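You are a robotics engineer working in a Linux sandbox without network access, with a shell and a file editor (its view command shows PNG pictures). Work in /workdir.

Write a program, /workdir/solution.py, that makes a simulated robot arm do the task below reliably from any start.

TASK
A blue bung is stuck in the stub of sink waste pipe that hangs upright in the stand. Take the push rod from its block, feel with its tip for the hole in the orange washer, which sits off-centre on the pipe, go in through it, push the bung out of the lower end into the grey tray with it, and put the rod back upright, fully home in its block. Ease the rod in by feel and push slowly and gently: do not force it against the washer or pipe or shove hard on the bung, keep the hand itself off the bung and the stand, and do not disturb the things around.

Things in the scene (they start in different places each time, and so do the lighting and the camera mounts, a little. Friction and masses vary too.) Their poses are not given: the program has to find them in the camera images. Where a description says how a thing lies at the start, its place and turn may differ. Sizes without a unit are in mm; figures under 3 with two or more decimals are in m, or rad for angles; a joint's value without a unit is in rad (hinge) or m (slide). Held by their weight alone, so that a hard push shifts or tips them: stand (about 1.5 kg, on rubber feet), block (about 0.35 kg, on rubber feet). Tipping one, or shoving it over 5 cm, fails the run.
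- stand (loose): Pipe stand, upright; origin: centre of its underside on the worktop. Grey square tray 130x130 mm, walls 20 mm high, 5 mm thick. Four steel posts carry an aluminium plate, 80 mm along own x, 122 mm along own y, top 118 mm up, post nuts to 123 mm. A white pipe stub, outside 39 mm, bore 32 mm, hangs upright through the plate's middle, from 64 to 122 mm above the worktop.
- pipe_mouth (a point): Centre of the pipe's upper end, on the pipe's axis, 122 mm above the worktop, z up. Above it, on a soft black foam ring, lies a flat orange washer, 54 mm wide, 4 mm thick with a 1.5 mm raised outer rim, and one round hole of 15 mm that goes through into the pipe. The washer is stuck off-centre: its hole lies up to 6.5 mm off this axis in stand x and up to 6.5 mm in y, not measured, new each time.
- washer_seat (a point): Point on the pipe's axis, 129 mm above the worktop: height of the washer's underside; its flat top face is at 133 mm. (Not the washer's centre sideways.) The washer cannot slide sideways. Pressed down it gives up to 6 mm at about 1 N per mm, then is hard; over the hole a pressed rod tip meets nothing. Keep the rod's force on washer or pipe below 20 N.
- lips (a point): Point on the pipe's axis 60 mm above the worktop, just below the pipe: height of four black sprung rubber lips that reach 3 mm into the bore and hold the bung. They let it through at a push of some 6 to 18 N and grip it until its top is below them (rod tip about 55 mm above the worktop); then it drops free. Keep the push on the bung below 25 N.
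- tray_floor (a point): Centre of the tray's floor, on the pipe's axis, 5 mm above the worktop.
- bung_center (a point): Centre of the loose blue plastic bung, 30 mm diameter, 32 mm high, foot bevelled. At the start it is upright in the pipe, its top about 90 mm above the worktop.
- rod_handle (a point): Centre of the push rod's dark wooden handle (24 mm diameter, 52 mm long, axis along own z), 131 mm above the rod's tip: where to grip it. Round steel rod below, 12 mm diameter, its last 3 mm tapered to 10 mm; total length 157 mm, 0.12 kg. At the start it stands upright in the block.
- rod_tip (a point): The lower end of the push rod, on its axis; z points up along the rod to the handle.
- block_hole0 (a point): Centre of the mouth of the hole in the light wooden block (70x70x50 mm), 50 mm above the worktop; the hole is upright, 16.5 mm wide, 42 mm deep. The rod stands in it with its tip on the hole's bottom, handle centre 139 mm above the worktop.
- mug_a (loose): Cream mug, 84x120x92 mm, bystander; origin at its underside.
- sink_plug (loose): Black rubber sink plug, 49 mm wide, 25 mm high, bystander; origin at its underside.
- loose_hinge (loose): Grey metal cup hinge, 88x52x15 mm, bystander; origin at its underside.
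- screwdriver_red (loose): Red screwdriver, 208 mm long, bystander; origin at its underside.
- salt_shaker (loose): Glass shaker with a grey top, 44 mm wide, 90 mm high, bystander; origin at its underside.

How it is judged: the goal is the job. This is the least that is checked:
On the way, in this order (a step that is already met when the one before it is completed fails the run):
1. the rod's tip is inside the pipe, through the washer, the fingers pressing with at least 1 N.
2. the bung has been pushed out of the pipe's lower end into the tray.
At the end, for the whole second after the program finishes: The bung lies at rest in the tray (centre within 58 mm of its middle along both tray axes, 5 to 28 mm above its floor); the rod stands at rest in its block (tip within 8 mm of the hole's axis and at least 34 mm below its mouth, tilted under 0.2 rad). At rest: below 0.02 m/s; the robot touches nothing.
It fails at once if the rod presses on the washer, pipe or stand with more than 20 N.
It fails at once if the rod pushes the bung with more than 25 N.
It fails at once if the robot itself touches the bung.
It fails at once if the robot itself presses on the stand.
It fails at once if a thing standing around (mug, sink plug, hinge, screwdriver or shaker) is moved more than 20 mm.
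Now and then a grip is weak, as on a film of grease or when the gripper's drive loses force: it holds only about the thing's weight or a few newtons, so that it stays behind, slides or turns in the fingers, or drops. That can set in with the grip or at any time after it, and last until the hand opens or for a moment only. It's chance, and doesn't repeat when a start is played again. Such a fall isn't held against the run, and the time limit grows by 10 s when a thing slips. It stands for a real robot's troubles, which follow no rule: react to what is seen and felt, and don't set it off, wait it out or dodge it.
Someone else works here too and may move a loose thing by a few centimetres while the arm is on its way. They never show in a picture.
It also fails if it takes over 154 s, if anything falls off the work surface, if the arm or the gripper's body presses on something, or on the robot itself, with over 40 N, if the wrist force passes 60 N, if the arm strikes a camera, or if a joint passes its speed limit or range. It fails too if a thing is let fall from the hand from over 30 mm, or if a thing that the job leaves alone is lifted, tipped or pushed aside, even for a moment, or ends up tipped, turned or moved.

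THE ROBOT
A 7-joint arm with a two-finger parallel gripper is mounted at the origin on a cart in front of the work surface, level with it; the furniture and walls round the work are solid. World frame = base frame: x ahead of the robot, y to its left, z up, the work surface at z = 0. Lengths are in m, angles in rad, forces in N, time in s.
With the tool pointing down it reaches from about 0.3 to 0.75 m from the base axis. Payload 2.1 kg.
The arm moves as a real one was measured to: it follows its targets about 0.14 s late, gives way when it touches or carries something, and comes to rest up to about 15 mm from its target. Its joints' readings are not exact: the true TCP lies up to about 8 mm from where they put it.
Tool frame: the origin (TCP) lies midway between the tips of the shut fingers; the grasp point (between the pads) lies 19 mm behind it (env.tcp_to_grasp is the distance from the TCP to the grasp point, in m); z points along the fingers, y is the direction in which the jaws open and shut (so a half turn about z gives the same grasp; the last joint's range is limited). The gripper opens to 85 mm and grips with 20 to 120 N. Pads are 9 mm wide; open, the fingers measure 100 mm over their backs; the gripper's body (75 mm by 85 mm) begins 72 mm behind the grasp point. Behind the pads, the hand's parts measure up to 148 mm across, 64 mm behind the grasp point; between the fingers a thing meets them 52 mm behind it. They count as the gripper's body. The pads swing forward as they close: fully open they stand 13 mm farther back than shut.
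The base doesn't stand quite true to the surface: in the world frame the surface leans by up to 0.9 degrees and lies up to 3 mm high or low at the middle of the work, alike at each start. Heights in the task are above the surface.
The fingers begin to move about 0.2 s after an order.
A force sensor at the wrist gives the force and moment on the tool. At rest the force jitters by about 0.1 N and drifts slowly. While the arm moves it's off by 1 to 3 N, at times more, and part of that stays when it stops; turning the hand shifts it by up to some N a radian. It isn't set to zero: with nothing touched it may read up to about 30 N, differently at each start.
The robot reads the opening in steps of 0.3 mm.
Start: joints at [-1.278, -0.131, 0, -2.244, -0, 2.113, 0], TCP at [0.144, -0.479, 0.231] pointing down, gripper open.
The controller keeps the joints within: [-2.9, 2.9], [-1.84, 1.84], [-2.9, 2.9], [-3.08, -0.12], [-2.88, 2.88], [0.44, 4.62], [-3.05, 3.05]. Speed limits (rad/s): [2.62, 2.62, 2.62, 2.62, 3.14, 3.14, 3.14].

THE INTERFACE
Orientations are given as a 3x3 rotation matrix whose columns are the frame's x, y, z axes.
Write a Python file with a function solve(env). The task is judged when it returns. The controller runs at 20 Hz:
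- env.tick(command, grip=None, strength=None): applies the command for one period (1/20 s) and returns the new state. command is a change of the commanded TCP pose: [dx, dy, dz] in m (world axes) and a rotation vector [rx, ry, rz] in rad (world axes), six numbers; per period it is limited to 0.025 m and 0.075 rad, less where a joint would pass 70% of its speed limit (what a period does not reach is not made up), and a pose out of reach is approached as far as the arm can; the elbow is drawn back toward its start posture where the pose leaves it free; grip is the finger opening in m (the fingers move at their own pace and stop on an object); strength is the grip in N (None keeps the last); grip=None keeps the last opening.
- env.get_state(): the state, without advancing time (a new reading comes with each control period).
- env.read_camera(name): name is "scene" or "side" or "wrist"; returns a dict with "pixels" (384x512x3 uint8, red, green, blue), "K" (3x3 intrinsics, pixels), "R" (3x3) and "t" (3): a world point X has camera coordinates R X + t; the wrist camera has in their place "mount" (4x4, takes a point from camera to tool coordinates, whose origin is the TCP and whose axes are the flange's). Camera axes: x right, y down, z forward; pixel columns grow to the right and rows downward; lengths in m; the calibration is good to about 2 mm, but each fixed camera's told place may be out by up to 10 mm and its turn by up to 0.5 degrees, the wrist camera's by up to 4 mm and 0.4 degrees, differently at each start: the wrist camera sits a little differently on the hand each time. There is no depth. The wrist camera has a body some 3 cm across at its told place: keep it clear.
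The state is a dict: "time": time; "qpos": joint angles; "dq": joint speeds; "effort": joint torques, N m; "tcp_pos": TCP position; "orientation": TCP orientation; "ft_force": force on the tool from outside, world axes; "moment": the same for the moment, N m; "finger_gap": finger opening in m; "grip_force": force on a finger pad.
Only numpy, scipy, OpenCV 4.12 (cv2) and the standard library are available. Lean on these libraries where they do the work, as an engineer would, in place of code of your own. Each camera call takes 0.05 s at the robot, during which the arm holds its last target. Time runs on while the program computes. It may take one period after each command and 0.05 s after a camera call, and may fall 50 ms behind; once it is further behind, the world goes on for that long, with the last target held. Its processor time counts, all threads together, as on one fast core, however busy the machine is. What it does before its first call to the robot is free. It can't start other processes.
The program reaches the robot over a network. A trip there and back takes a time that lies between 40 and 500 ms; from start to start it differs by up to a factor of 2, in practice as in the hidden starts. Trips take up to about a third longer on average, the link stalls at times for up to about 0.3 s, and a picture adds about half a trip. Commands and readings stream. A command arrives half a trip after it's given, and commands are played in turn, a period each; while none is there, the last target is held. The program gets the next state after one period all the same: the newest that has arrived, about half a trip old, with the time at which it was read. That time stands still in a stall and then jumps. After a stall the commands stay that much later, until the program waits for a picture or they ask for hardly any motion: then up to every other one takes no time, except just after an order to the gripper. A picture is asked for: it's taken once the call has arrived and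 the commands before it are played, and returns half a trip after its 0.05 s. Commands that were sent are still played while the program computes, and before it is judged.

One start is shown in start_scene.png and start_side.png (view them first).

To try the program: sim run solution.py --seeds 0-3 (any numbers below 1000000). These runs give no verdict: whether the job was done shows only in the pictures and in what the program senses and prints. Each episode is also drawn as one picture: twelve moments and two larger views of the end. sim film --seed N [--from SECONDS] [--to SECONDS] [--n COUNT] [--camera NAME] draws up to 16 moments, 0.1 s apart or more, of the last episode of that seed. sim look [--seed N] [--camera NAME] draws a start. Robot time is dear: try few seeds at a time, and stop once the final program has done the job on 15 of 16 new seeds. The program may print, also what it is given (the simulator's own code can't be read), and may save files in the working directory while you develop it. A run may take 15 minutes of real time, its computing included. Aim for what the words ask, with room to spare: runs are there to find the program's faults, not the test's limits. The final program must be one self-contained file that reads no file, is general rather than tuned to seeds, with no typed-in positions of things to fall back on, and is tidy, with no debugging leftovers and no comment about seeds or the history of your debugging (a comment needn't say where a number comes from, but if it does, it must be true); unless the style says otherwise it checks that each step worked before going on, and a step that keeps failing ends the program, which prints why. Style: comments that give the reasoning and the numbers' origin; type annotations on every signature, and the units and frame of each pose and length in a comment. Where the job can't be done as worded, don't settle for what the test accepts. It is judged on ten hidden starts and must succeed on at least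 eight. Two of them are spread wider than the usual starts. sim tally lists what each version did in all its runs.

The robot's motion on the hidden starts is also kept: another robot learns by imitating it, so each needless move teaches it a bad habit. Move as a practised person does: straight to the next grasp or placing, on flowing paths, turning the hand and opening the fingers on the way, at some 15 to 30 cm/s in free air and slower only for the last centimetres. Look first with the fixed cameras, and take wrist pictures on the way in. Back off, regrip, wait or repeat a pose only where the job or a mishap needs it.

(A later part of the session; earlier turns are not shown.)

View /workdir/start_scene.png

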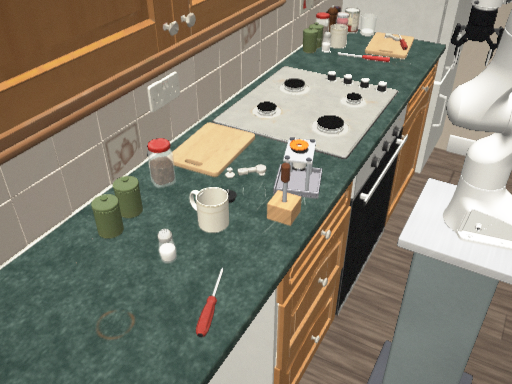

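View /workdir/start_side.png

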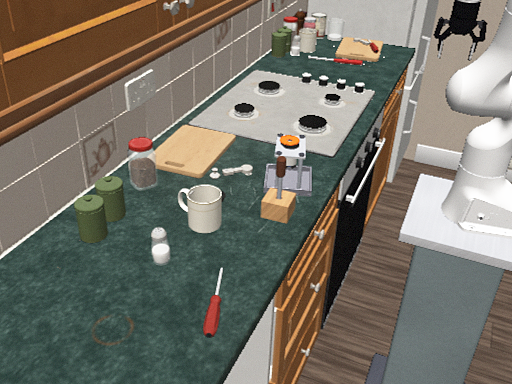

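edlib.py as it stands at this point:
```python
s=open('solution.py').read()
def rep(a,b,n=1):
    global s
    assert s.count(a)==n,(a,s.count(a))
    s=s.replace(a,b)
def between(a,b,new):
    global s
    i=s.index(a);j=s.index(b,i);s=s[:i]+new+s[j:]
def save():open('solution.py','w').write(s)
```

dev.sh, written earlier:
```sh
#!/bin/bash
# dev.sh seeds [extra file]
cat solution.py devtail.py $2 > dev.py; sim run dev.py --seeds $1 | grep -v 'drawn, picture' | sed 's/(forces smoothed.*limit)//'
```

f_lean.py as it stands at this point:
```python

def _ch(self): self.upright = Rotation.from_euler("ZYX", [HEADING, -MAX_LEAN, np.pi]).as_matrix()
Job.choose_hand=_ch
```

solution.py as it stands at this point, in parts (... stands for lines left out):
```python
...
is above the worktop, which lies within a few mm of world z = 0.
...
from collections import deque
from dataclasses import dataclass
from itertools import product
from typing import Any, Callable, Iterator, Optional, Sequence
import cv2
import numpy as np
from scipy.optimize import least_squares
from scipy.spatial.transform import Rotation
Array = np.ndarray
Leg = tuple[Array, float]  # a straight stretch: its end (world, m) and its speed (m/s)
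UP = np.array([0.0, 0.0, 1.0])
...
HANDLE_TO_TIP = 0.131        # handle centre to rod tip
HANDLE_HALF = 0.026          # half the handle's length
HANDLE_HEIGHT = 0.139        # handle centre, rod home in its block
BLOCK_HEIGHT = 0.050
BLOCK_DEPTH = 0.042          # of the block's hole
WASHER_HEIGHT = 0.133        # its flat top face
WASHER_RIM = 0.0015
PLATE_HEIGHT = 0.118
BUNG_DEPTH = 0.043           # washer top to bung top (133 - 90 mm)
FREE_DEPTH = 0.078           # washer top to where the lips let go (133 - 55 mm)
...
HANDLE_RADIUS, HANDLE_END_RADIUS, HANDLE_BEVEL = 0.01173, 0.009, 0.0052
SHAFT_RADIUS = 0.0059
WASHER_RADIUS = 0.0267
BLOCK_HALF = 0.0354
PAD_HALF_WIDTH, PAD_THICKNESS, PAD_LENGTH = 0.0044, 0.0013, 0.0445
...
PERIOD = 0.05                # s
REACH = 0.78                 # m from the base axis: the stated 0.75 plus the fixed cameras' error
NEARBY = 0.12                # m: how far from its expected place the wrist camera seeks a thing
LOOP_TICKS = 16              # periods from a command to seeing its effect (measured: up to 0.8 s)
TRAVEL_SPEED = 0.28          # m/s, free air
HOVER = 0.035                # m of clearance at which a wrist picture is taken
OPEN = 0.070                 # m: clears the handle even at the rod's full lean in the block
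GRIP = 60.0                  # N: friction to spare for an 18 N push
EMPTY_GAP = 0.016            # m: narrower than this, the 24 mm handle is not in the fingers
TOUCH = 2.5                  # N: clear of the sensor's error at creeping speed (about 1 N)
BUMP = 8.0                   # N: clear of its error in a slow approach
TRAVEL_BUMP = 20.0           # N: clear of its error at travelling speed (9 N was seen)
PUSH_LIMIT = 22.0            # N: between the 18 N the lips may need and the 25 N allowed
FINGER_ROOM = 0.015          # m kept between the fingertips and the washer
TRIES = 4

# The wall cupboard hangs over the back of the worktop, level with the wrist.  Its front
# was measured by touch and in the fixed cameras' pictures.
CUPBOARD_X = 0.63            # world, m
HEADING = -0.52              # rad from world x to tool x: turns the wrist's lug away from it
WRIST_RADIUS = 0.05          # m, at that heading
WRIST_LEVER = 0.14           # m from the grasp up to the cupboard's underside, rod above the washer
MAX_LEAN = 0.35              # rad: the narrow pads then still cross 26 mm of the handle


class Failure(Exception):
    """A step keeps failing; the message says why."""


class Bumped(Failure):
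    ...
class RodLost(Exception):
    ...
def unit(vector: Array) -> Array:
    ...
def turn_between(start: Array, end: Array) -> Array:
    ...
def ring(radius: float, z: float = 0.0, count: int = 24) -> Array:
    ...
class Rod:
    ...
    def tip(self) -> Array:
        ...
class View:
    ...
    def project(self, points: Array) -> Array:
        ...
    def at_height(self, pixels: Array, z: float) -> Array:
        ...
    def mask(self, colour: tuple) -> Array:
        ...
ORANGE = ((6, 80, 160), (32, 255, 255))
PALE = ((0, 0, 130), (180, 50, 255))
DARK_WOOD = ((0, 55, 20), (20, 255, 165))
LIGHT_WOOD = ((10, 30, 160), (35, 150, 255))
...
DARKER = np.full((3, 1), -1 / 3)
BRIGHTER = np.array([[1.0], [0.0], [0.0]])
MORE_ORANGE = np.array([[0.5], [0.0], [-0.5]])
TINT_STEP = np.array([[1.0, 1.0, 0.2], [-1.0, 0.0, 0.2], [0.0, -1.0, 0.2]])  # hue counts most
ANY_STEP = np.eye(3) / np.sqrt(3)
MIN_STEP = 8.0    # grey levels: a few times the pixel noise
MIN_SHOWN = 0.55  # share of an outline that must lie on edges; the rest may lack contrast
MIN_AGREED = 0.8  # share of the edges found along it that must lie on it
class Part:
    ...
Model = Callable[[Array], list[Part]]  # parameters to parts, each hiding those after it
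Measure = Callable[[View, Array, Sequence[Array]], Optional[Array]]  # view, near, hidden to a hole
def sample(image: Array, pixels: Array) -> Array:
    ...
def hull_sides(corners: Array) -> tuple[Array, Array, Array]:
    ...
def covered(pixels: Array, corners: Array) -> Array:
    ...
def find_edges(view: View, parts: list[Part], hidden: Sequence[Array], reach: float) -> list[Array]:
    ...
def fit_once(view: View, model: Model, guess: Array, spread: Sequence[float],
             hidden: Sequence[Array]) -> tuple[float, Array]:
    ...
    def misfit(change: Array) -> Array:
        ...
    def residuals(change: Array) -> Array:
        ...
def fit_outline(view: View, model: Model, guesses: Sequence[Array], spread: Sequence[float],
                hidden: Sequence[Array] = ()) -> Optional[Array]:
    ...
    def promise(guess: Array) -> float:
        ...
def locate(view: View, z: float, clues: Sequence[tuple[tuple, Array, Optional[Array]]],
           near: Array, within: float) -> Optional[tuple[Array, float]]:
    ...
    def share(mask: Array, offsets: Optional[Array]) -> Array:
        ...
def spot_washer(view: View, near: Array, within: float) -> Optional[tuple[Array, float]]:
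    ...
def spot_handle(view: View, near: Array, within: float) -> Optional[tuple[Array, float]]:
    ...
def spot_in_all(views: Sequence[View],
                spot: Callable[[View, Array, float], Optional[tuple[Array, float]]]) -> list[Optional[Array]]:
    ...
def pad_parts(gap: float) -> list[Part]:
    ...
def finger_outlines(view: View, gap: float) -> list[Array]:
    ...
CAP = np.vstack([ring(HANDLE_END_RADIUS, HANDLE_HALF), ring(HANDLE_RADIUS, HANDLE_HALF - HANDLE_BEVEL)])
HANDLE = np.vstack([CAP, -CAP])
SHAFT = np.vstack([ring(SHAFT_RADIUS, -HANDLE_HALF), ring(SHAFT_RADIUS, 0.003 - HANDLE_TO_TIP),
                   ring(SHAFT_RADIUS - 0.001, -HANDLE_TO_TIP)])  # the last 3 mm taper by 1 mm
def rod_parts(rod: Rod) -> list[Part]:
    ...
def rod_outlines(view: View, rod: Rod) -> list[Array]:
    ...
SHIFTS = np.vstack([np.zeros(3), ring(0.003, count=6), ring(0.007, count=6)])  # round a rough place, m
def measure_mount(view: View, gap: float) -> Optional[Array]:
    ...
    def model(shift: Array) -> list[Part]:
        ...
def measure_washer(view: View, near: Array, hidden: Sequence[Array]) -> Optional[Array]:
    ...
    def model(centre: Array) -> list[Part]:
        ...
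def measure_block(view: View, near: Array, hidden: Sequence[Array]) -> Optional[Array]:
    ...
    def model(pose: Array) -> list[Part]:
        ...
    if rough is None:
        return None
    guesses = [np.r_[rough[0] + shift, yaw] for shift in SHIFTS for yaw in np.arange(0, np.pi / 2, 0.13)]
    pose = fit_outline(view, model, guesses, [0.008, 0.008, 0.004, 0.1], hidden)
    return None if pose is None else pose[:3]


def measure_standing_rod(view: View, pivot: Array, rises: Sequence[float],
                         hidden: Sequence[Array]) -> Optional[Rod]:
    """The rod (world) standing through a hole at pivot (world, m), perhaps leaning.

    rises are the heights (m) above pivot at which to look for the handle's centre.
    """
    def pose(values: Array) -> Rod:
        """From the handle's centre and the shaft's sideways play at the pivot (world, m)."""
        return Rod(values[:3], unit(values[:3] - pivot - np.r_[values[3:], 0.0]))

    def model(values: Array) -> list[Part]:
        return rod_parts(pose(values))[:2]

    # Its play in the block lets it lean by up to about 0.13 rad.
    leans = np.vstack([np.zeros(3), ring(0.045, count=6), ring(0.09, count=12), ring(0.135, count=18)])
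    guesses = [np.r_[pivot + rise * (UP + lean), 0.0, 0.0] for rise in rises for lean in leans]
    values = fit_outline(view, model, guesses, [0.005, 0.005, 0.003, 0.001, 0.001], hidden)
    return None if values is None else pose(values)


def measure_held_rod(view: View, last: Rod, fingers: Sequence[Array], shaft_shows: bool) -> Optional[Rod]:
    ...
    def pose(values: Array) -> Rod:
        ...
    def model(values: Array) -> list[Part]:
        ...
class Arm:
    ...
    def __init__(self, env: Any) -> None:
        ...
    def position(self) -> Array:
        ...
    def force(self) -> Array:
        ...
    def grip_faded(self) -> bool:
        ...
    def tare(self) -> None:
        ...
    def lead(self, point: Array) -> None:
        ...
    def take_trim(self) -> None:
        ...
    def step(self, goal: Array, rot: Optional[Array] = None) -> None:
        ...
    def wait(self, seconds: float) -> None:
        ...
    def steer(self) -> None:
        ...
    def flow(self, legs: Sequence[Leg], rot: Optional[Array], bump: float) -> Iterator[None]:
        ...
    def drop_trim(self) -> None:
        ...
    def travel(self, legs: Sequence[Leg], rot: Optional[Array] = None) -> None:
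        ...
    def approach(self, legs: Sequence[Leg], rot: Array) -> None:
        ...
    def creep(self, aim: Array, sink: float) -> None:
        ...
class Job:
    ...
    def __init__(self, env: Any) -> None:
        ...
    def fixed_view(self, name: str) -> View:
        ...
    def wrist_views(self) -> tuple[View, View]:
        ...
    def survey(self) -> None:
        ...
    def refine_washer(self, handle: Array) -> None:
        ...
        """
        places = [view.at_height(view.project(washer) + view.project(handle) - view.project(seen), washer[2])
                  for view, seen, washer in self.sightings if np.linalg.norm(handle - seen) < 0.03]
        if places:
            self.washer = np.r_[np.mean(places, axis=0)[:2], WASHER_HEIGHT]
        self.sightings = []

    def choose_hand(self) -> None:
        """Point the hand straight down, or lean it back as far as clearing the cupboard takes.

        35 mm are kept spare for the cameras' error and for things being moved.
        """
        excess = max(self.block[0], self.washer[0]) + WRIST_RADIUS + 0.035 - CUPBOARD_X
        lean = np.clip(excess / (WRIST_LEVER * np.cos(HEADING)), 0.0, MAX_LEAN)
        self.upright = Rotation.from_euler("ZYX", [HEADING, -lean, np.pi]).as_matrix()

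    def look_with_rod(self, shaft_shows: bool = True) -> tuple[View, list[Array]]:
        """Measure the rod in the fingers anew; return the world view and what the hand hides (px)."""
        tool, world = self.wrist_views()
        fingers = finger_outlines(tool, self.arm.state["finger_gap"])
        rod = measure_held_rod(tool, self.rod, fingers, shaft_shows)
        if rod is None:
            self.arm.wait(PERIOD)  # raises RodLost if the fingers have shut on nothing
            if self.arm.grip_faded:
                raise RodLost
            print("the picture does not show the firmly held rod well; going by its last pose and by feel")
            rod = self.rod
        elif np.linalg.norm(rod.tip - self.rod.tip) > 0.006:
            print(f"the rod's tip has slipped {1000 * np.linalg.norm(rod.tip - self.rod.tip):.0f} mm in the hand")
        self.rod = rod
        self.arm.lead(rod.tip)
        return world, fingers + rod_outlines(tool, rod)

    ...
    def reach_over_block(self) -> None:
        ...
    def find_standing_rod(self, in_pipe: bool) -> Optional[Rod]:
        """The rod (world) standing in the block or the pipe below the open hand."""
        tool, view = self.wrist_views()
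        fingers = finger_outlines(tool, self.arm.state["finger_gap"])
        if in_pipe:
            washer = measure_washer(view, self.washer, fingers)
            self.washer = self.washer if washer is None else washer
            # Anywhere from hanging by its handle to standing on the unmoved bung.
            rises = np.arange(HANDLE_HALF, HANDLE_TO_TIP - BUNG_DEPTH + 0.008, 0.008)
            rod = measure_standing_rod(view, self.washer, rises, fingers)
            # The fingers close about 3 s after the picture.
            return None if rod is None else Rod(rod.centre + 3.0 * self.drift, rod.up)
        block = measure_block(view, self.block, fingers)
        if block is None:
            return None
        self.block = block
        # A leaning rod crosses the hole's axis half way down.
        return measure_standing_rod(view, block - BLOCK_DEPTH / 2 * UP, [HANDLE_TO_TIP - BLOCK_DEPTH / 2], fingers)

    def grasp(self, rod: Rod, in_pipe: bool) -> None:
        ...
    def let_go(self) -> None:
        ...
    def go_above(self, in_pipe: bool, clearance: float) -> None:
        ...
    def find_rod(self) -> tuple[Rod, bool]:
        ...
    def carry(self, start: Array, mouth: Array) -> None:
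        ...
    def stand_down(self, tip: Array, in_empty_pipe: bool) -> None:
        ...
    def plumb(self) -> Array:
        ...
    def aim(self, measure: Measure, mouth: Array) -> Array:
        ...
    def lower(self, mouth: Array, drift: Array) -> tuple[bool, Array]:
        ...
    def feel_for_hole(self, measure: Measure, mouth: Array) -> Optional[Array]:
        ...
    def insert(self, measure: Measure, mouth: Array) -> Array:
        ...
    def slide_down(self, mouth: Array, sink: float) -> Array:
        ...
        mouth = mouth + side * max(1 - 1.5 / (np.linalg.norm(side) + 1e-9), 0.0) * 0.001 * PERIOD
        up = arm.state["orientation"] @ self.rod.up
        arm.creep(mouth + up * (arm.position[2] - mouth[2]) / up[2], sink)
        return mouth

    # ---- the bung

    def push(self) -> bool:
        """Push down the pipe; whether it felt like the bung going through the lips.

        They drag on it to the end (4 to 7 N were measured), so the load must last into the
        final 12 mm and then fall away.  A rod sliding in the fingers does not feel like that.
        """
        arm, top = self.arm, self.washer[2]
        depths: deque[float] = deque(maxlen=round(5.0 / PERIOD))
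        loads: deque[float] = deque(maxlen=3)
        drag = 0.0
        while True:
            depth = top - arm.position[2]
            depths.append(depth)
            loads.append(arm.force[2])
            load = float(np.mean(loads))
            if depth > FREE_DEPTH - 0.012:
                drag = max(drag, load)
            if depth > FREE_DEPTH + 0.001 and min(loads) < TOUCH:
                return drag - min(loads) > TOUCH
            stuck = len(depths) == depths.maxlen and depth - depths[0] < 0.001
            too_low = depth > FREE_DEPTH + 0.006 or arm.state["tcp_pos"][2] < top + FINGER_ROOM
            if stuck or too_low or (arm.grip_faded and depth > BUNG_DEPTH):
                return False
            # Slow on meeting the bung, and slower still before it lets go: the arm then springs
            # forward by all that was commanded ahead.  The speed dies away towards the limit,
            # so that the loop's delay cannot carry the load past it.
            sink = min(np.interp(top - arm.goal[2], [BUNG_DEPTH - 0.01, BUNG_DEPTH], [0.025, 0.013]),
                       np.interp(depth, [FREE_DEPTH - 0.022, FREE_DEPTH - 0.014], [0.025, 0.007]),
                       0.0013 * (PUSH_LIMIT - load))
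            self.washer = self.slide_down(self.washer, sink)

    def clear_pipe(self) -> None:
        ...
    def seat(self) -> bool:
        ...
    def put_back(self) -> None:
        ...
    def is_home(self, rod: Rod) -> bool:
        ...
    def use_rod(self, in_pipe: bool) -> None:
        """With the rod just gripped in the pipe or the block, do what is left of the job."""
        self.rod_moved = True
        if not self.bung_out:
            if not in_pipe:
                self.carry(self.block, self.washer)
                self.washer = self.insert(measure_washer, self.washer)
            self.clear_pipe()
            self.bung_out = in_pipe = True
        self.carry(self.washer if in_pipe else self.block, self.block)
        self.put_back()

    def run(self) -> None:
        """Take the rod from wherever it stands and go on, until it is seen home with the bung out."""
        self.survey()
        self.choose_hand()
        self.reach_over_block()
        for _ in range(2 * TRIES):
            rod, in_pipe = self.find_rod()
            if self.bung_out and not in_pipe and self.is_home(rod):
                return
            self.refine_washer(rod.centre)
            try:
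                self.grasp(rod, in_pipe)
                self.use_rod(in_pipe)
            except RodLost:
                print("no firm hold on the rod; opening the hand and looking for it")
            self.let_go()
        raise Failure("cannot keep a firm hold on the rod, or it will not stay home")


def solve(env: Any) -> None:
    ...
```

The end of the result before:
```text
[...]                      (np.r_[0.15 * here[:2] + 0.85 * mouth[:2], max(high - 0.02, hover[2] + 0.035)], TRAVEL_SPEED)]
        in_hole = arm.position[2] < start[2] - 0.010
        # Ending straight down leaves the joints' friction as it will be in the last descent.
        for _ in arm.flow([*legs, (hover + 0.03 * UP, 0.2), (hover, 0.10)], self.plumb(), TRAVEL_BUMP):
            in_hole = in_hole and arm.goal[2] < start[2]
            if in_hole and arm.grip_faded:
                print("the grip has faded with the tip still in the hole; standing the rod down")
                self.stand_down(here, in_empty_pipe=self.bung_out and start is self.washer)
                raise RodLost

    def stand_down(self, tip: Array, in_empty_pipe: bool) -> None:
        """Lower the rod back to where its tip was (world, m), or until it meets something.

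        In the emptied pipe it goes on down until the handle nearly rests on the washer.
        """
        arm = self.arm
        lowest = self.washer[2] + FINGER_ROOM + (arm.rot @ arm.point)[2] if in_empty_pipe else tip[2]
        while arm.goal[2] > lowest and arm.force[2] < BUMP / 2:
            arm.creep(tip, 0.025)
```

```bash
cd /workdir && sim run solution.py --seeds 100-103
```

```text
seed 100: ran (34.58 s, 1.38 s of it while the program computed)
  peaks (forces smoothed over 0.04 s; joint_speed as a share of its limit): {'wrist_N': 5.2, 'joint_speed': 0.21}
  printed:
    done: the bung is out and the rod is back in its block
seed 101: ran (35.62 s, 1.39 s of it while the program computed)
  peaks (forces smoothed over 0.04 s; joint_speed as a share of its limit): {'wrist_N': 10.52, 'joint_speed': 0.32}
  printed:
    done: the bung is out and the rod is back in its block
seed 102: ran (39.59 s, 1.84 s of it while the program computed)
  peaks (forces smoothed over 0.04 s; joint_speed as a share of its limit): {'wrist_N': 10.97, 'joint_speed': 0.21}
  printed:
    done: the bung is out and the rod is back in its block
seed 103: ran (36.99 s, 1.57 s of it while the program computed)
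  peaks (forces smoothed over 0.04 s; joint_speed as a share of its limit): {'wrist_N': 10.35, 'joint_speed': 0.32}
  printed:
    done: the bung is out and the rod is back in its block
seed 100 drawn, picture: /workdir/pics/film_61_100.png
seed 101 drawn, picture: /workdir/pics/film_61_101.png
seed 102 drawn, picture: /workdir/pics/film_61_102.png
seed 103 drawn, picture: /workdir/pics/film_61_103.png
4 run
```

View /workdir/pics/film_61_100.png

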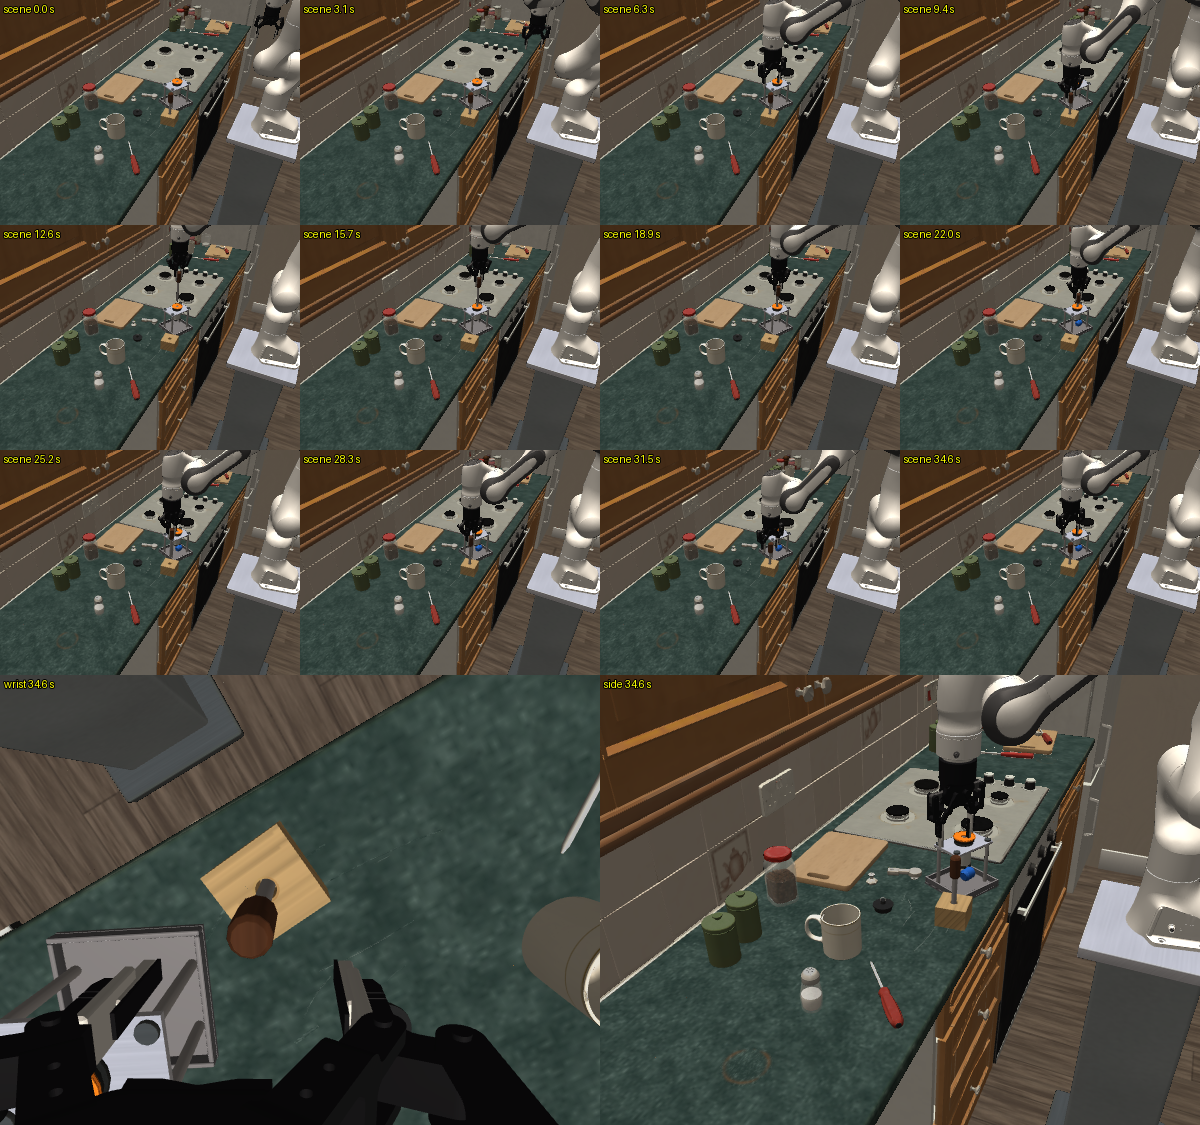

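```bash
cd /workdir && sim run solution.py --seeds 104-109 | grep -v drawn | sed 's/(forces smoothed.*limit)//'
```

```text
seed 104: ran (39.58 s, 1.88 s of it while the program computed)
  peaks : {'wrist_N': 10.52, 'joint_speed': 0.22}
  printed:
    done: the bung is out and the rod is back in its block
seed 105: ran (35.84 s, 2.52 s of it while the program computed)
  peaks : {'wrist_N': 5.42, 'joint_speed': 0.27}
  printed:
    no firm hold on the rod; opening the hand and looking for it
    stopped: the rod stands neither in its block nor in the pipe
seed 106: ran (44.76 s, 2.4 s of it while the program computed)
  peaks : {'wrist_N': 11.2, 'joint_speed': 0.28}
  printed:
    the grip has faded with the tip still in the hole; standing the rod down
    no firm hold on the rod; opening the hand and looking for it
    done: the bung is out and the rod is back in its block
seed 107: ran (35.3 s, 1.59 s of it while the program computed)
  peaks : {'wrist_N': 12.43, 'joint_speed': 0.21}
  printed:
    done: the bung is out and the rod is back in its block
seed 108: ran (39.73 s, 1.53 s of it while the program computed)
  peaks : {'wrist_N': 11.9, 'joint_speed': 0.34}
  printed:
    done: the bung is out and the rod is back in its block
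seed 109: ran (37.29 s, 1.67 s of it while the program computed)
  peaks : {'wrist_N': 13.07, 'joint_speed': 0.28}
  printed:
    done: the bung is out and the rod is back in its block
6 run
```

```bash
cd /workdir && ls -t pics | head -8; sim film --seed 105 --from 8 --to 20 --n 16 --camera wrist
```

```text
film_67_109.png
film_67_108.png
film_67_107.png
film_67_106.png
film_67_105.png
film_67_104.png
film_61_103.png
film_61_102.png
picture: /workdir/pics/part_2_105.png
```

View /workdir/pics/film_67_105.png

View /workdir/pics/part_2_105.png

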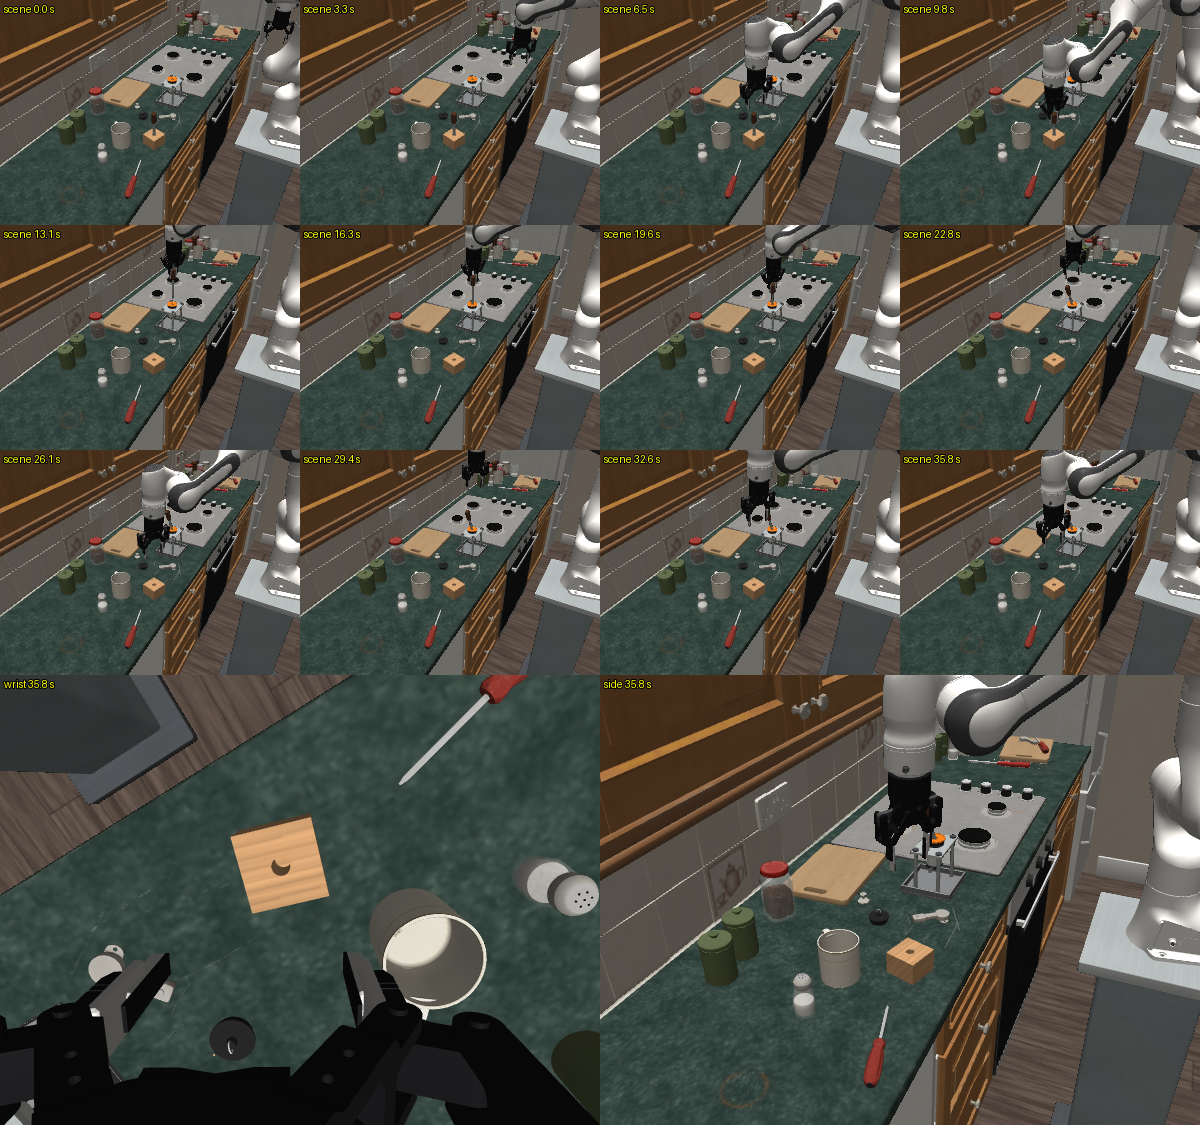

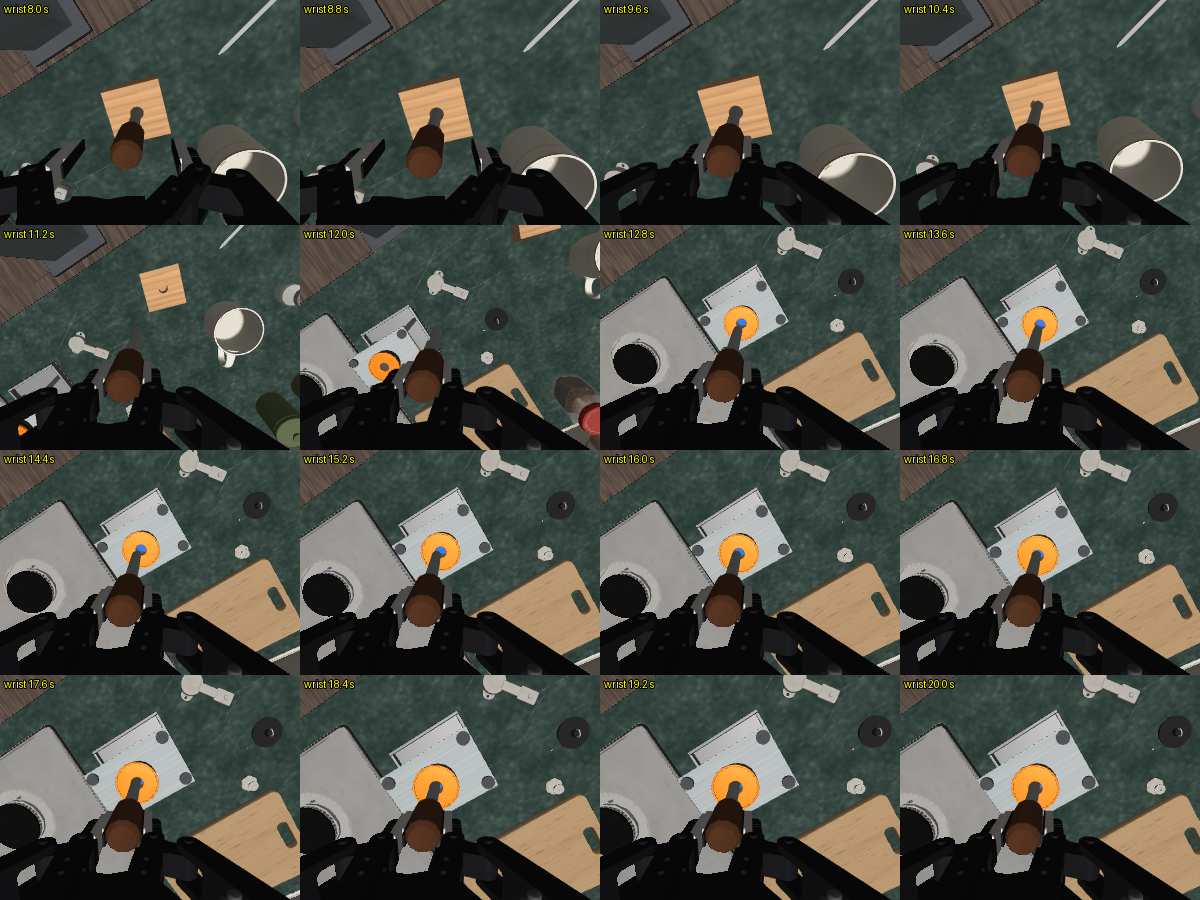

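```bash
cd /workdir && sim film --seed 105 --from 20 --to 23.3 --n 12 --camera wrist; sim film --seed 105 --from 20 --to 30 --n 4 --camera side
```

```text
picture: /workdir/pics/part_3_105.png
picture: /workdir/pics/part_4_105.png
```

View /workdir/pics/part_3_105.png

View /workdir/pics/part_4_105.png

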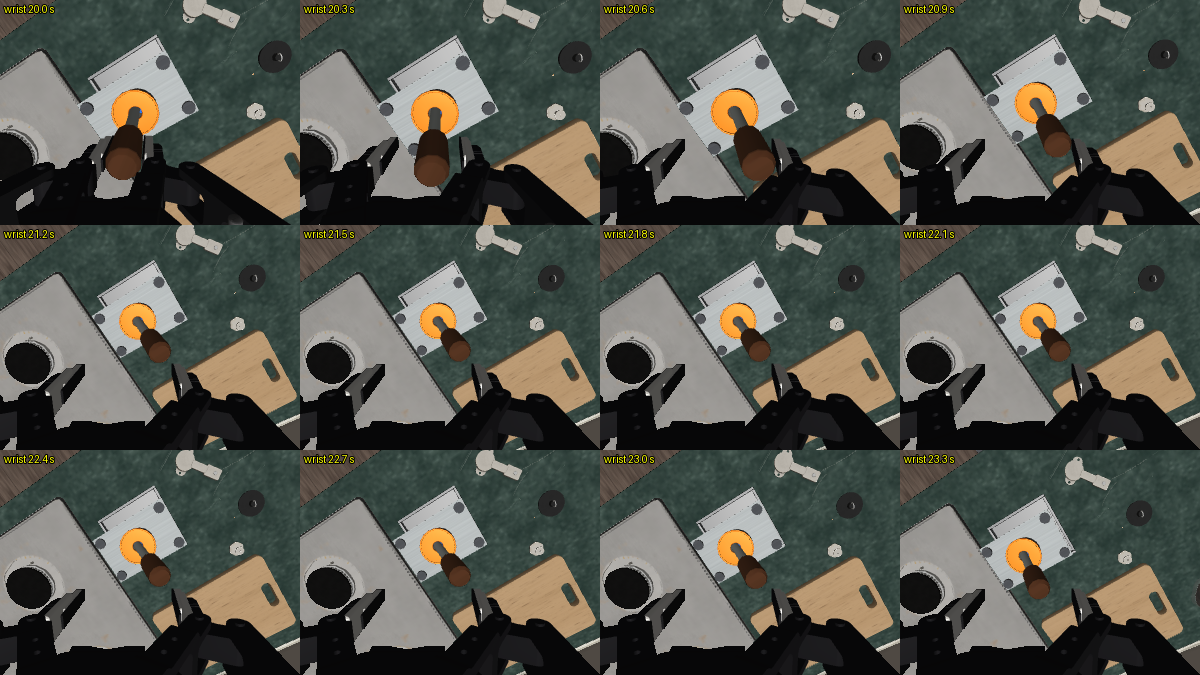

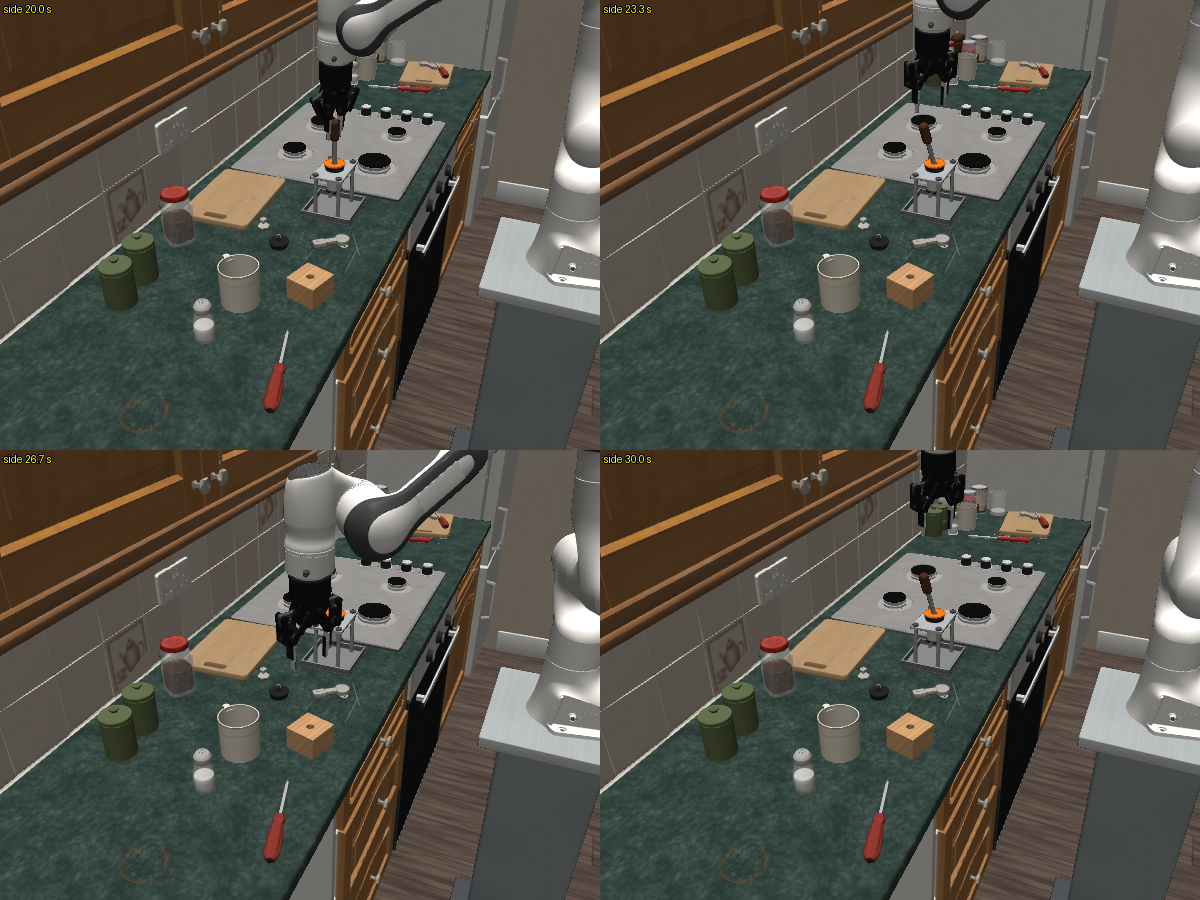

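```bash
cd /workdir && cat > ed12.py <<'E'
from edlib import *
rep('''def measure_standing_rod(view: View, pivot: Array, rises: Sequence[float],
''','''def measure_standing_rod(view: View, pivot: Array, rises: Sequence[float], tip_play: float,
''')
rep('''    rises are the heights (m) above pivot at which to look for the handle's centre.
''','''    rises are the distances (m) from pivot at which to look for the handle's centre;
    tip_play (m) is how far sideways of pivot the tip may stand.
''')
between('''    # Its play in the block lets it lean by up''','''    values = fit_outline(view, model, guesses, [0.005, 0.005, 0.003, 0.001''','''    guesses = []
    for rise in rises:  # rings of places 5 mm apart, as far out as the handle can swing
        rings = round(tip_play * rise / (HANDLE_TO_TIP - rise) / 0.005)
        swings = np.vstack([ring(0.005 * n, rise, max(6 * n, 1)) for n in range(rings + 1)])
        guesses += [np.r_[pivot + rise * unit(swing), 0.0, 0.0] for swing in swings]
''')
rep('''            # Anywhere from hanging by its handle to standing on the unmoved bung.
''','''            # Anywhere from hanging by its handle to standing on the unmoved bung.  The tip has
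            # 10 mm of play in the bore, which lies up to 9 mm off the washer's hole.
''')
rep("measure_standing_rod(view, self.washer, rises, fingers)","measure_standing_rod(view, self.washer, rises, 0.019, fingers)")
rep('''        # A leaning rod crosses the hole's axis half way down.
        return measure_standing_rod(view, block - BLOCK_DEPTH / 2 * UP, [HANDLE_TO_TIP - BLOCK_DEPTH / 2], fingers)
''','''        # A leaning rod crosses the hole's axis half way down; its tapered tip has 3 mm of play.
        half = BLOCK_DEPTH / 2
        return measure_standing_rod(view, block - half * UP, [HANDLE_TO_TIP - half], 0.003, fingers)
''')
between('    def choose_hand(','    def look_with_rod','''    def choose_hand(self, rod_up: Array) -> None:
        """Point the hand along the rod, or lean it back from it as far as clearing the cupboard takes.

        rod_up (world) is the rod's direction when gripped.  35 mm are kept spare for the
        cameras' error and for things being moved.
        """
        excess = max(self.block[0], self.washer[0]) + WRIST_RADIUS + 0.035 - CUPBOARD_X
        # A rod that leans towards the cupboard would take the wrist's top along with it.
        lean = max(excess / WRIST_LEVER, rod_up[0] + excess / WRIST_TOP) / np.cos(HEADING)
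        self.upright = Rotation.from_euler("ZYX", [HEADING, -np.clip(lean, 0.0, MAX_LEAN), np.pi]).as_matrix()

''')
rep('''MAX_LEAN = 0.35 ''','''WRIST_TOP = 0.35             # m from the grasp up to the top of the wrist, roughly
MAX_LEAN = 0.35 ''')
rep("        self.choose_hand()\n","        self.choose_hand(UP)\n")
rep('''            self.refine_washer(rod.centre)
''','''            self.refine_washer(rod.centre)
            self.choose_hand(rod.up)
''')
rep('''    def push(self)''','''    def straighten(self) -> None:
        """If the rod was gripped leaning in the pipe, swing it upright about the washer's hole."""
        arm = self.arm
        up = arm.rot @ self.rod.up
        if up[2] > np.cos(0.04):
            return
        # Drawn up by 8 mm meanwhile, since the tip would otherwise swing down into the bung.
        arm.lead(self.rod.tip + self.rod.up * ((self.washer[2] - arm.position[2]) / up[2] - 0.008))
        arm.approach([(self.washer, 0.006)], self.plumb())
        arm.lead(self.rod.tip)

    def push(self)''')
rep('''        self.rod_moved = True
        if not self.bung_out:''','''        self.rod_moved = True
        if in_pipe:
            self.straighten()
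        if not self.bung_out:''')
save()
E
python3 ed12.py; sed -i 's/def _ch(self)/def _ch(self,u)/' f_lean.py
cat > f_tip.py <<'E'

_cp=Job.clear_pipe;_n=[0]
def _cp2(self):
    _n[0]+=1
    if _n[0]>1:return _cp(self)
    arm=self.arm
    while self.washer[2]-arm.goal[2]<.040:self.slide_down(self.washer,.02)
    arm.wait(.8)
    arm.lead(self.rod.tip+self.rod.up*.04)
    d=np.array([np.cos(ANG),np.sin(ANG),0.])
    arm.approach([(arm.goal-.004*UP,.003)],turn_between(UP,unit(UP+.2*d))@arm.rot)
    raise RodLost
Job.clear_pipe=_cp2
E
(cat f_tip.py; echo ANG=0.5) > f_t1.py; (cat f_tip.py; echo ANG=-2.2) > f_t2.py; ./dev.sh 105 f_t1.py; python3 kin.py >/dev/null; sed -n 1,30p kin.py
```

```text
seed 105: ran (52.29 s, 3.5 s of it while the program computed)
  peaks : {'wrist_N': 12.92, 'joint_speed': 0.27}
  printed:
    grasp x,z by joints [ -0.8 -18.4] lean 0.5 hand 6
    aim [556. -29. 133.] moved [-2.4 -1.3] drift [0. 0.] rod [ -1.  -18.7]
    no firm hold on the rod; opening the hand and looking for it
    no firm hold on the rod; opening the hand and looking for it
    grasp x,z by joints [  5.4 -21.7] lean 20.2 hand 20
    the rod's tip has slipped 6 mm in the hand
    aim [473. 329.  52.] moved [-0.8  1.2] drift [0. 0.] rod [  6.  -18.2]
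    done: the bung is out and the rod is back in its block
    data/run_29856445913.pkl t=50.3 reach_over_block@1.1(3,4) grasp@6.3(1,1) carry@9.3(5,4) lower@13.6(1,1) _cp2@16.7(1,3) let_go@20.9(2,1) go_above@21.3(1,1) grasp@24.5(1,10) go_above@26.0(4,11) grasp@29.1(3,3) straighten@32.6(5,4) push@34.0(12,5) carry@37.9(1,3) lower@42.7(1,1) seat@45.8(5,1) let_go@47.5(3,2) go_above@47.9(3,2)
    lowest tip 51
1 run
import numpy as np
from scipy.spatial.transform import Rotation as Rot
DH=[(0,.333,0),(0,0,-1),(0,.316,1),(.0825,0,1),(-.0825,.384,-1),(0,0,1),(.088,0,1)]
def frames(q):
    T=np.eye(4);out=[]
    for (a,d,al),t in zip(DH,q):
        ca,sa=np.cos(al*np.pi/2),np.sin(al*np.pi/2);c,s=np.cos(t),np.sin(t)
        T=T@np.array([[c,-s,0,a],[s*ca,c*ca,-sa,-d*sa],[s*sa,c*sa,ca,d*ca],[0,0,0,1]]);out.append(T)
    return out
def jac(q,p):
    F=frames(q);return np.array([np.r_[np.cross(T[:3,2],p-T[:3,3]),T[:3,2]] for T in F]).T
def plot(series,name,W=1900,H=200):
    import cv2
    rows=[];cols=[(0,0,255),(0,160,0),(255,0,0),(0,0,0),(200,0,200)]
    for title,t,ys in series:
        im=np.full((H,W,3),255,np.uint8);ys=np.atleast_2d(ys);lo,hi=ys.min()-1e-9,ys.max()+1e-9
        X=(t-t[0])/(t[-1]-t[0])*(W-1);Y=lambda y:(H-8)-(y-lo)/(hi-lo)*(H-16)
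        for s in range(int(t[0])+1,int(t[-1])+1):
            x=int((s-t[0])/(t[-1]-t[0])*(W-1));cv2.line(im,(x,0),(x,H),(230,)*3)
            if s%2==0:cv2.putText(im,str(s),(x,H-3),0,.4,(90,)*3)
        if lo<0<hi:cv2.line(im,(0,int(Y(0))),(W,int(Y(0))),(170,)*3)
        for y,c in zip(ys,cols):cv2.polylines(im,[np.c_[X,Y(y)].astype(np.int32)],False,c,1,cv2.LINE_AA)
        cv2.putText(im,f'{title} [{lo:.1f},{hi:.1f}]',(5,15),0,.55,(0,0,0));im[-1]=0;rows.append(im)
    cv2.imwrite(name,np.vstack(rows))
```

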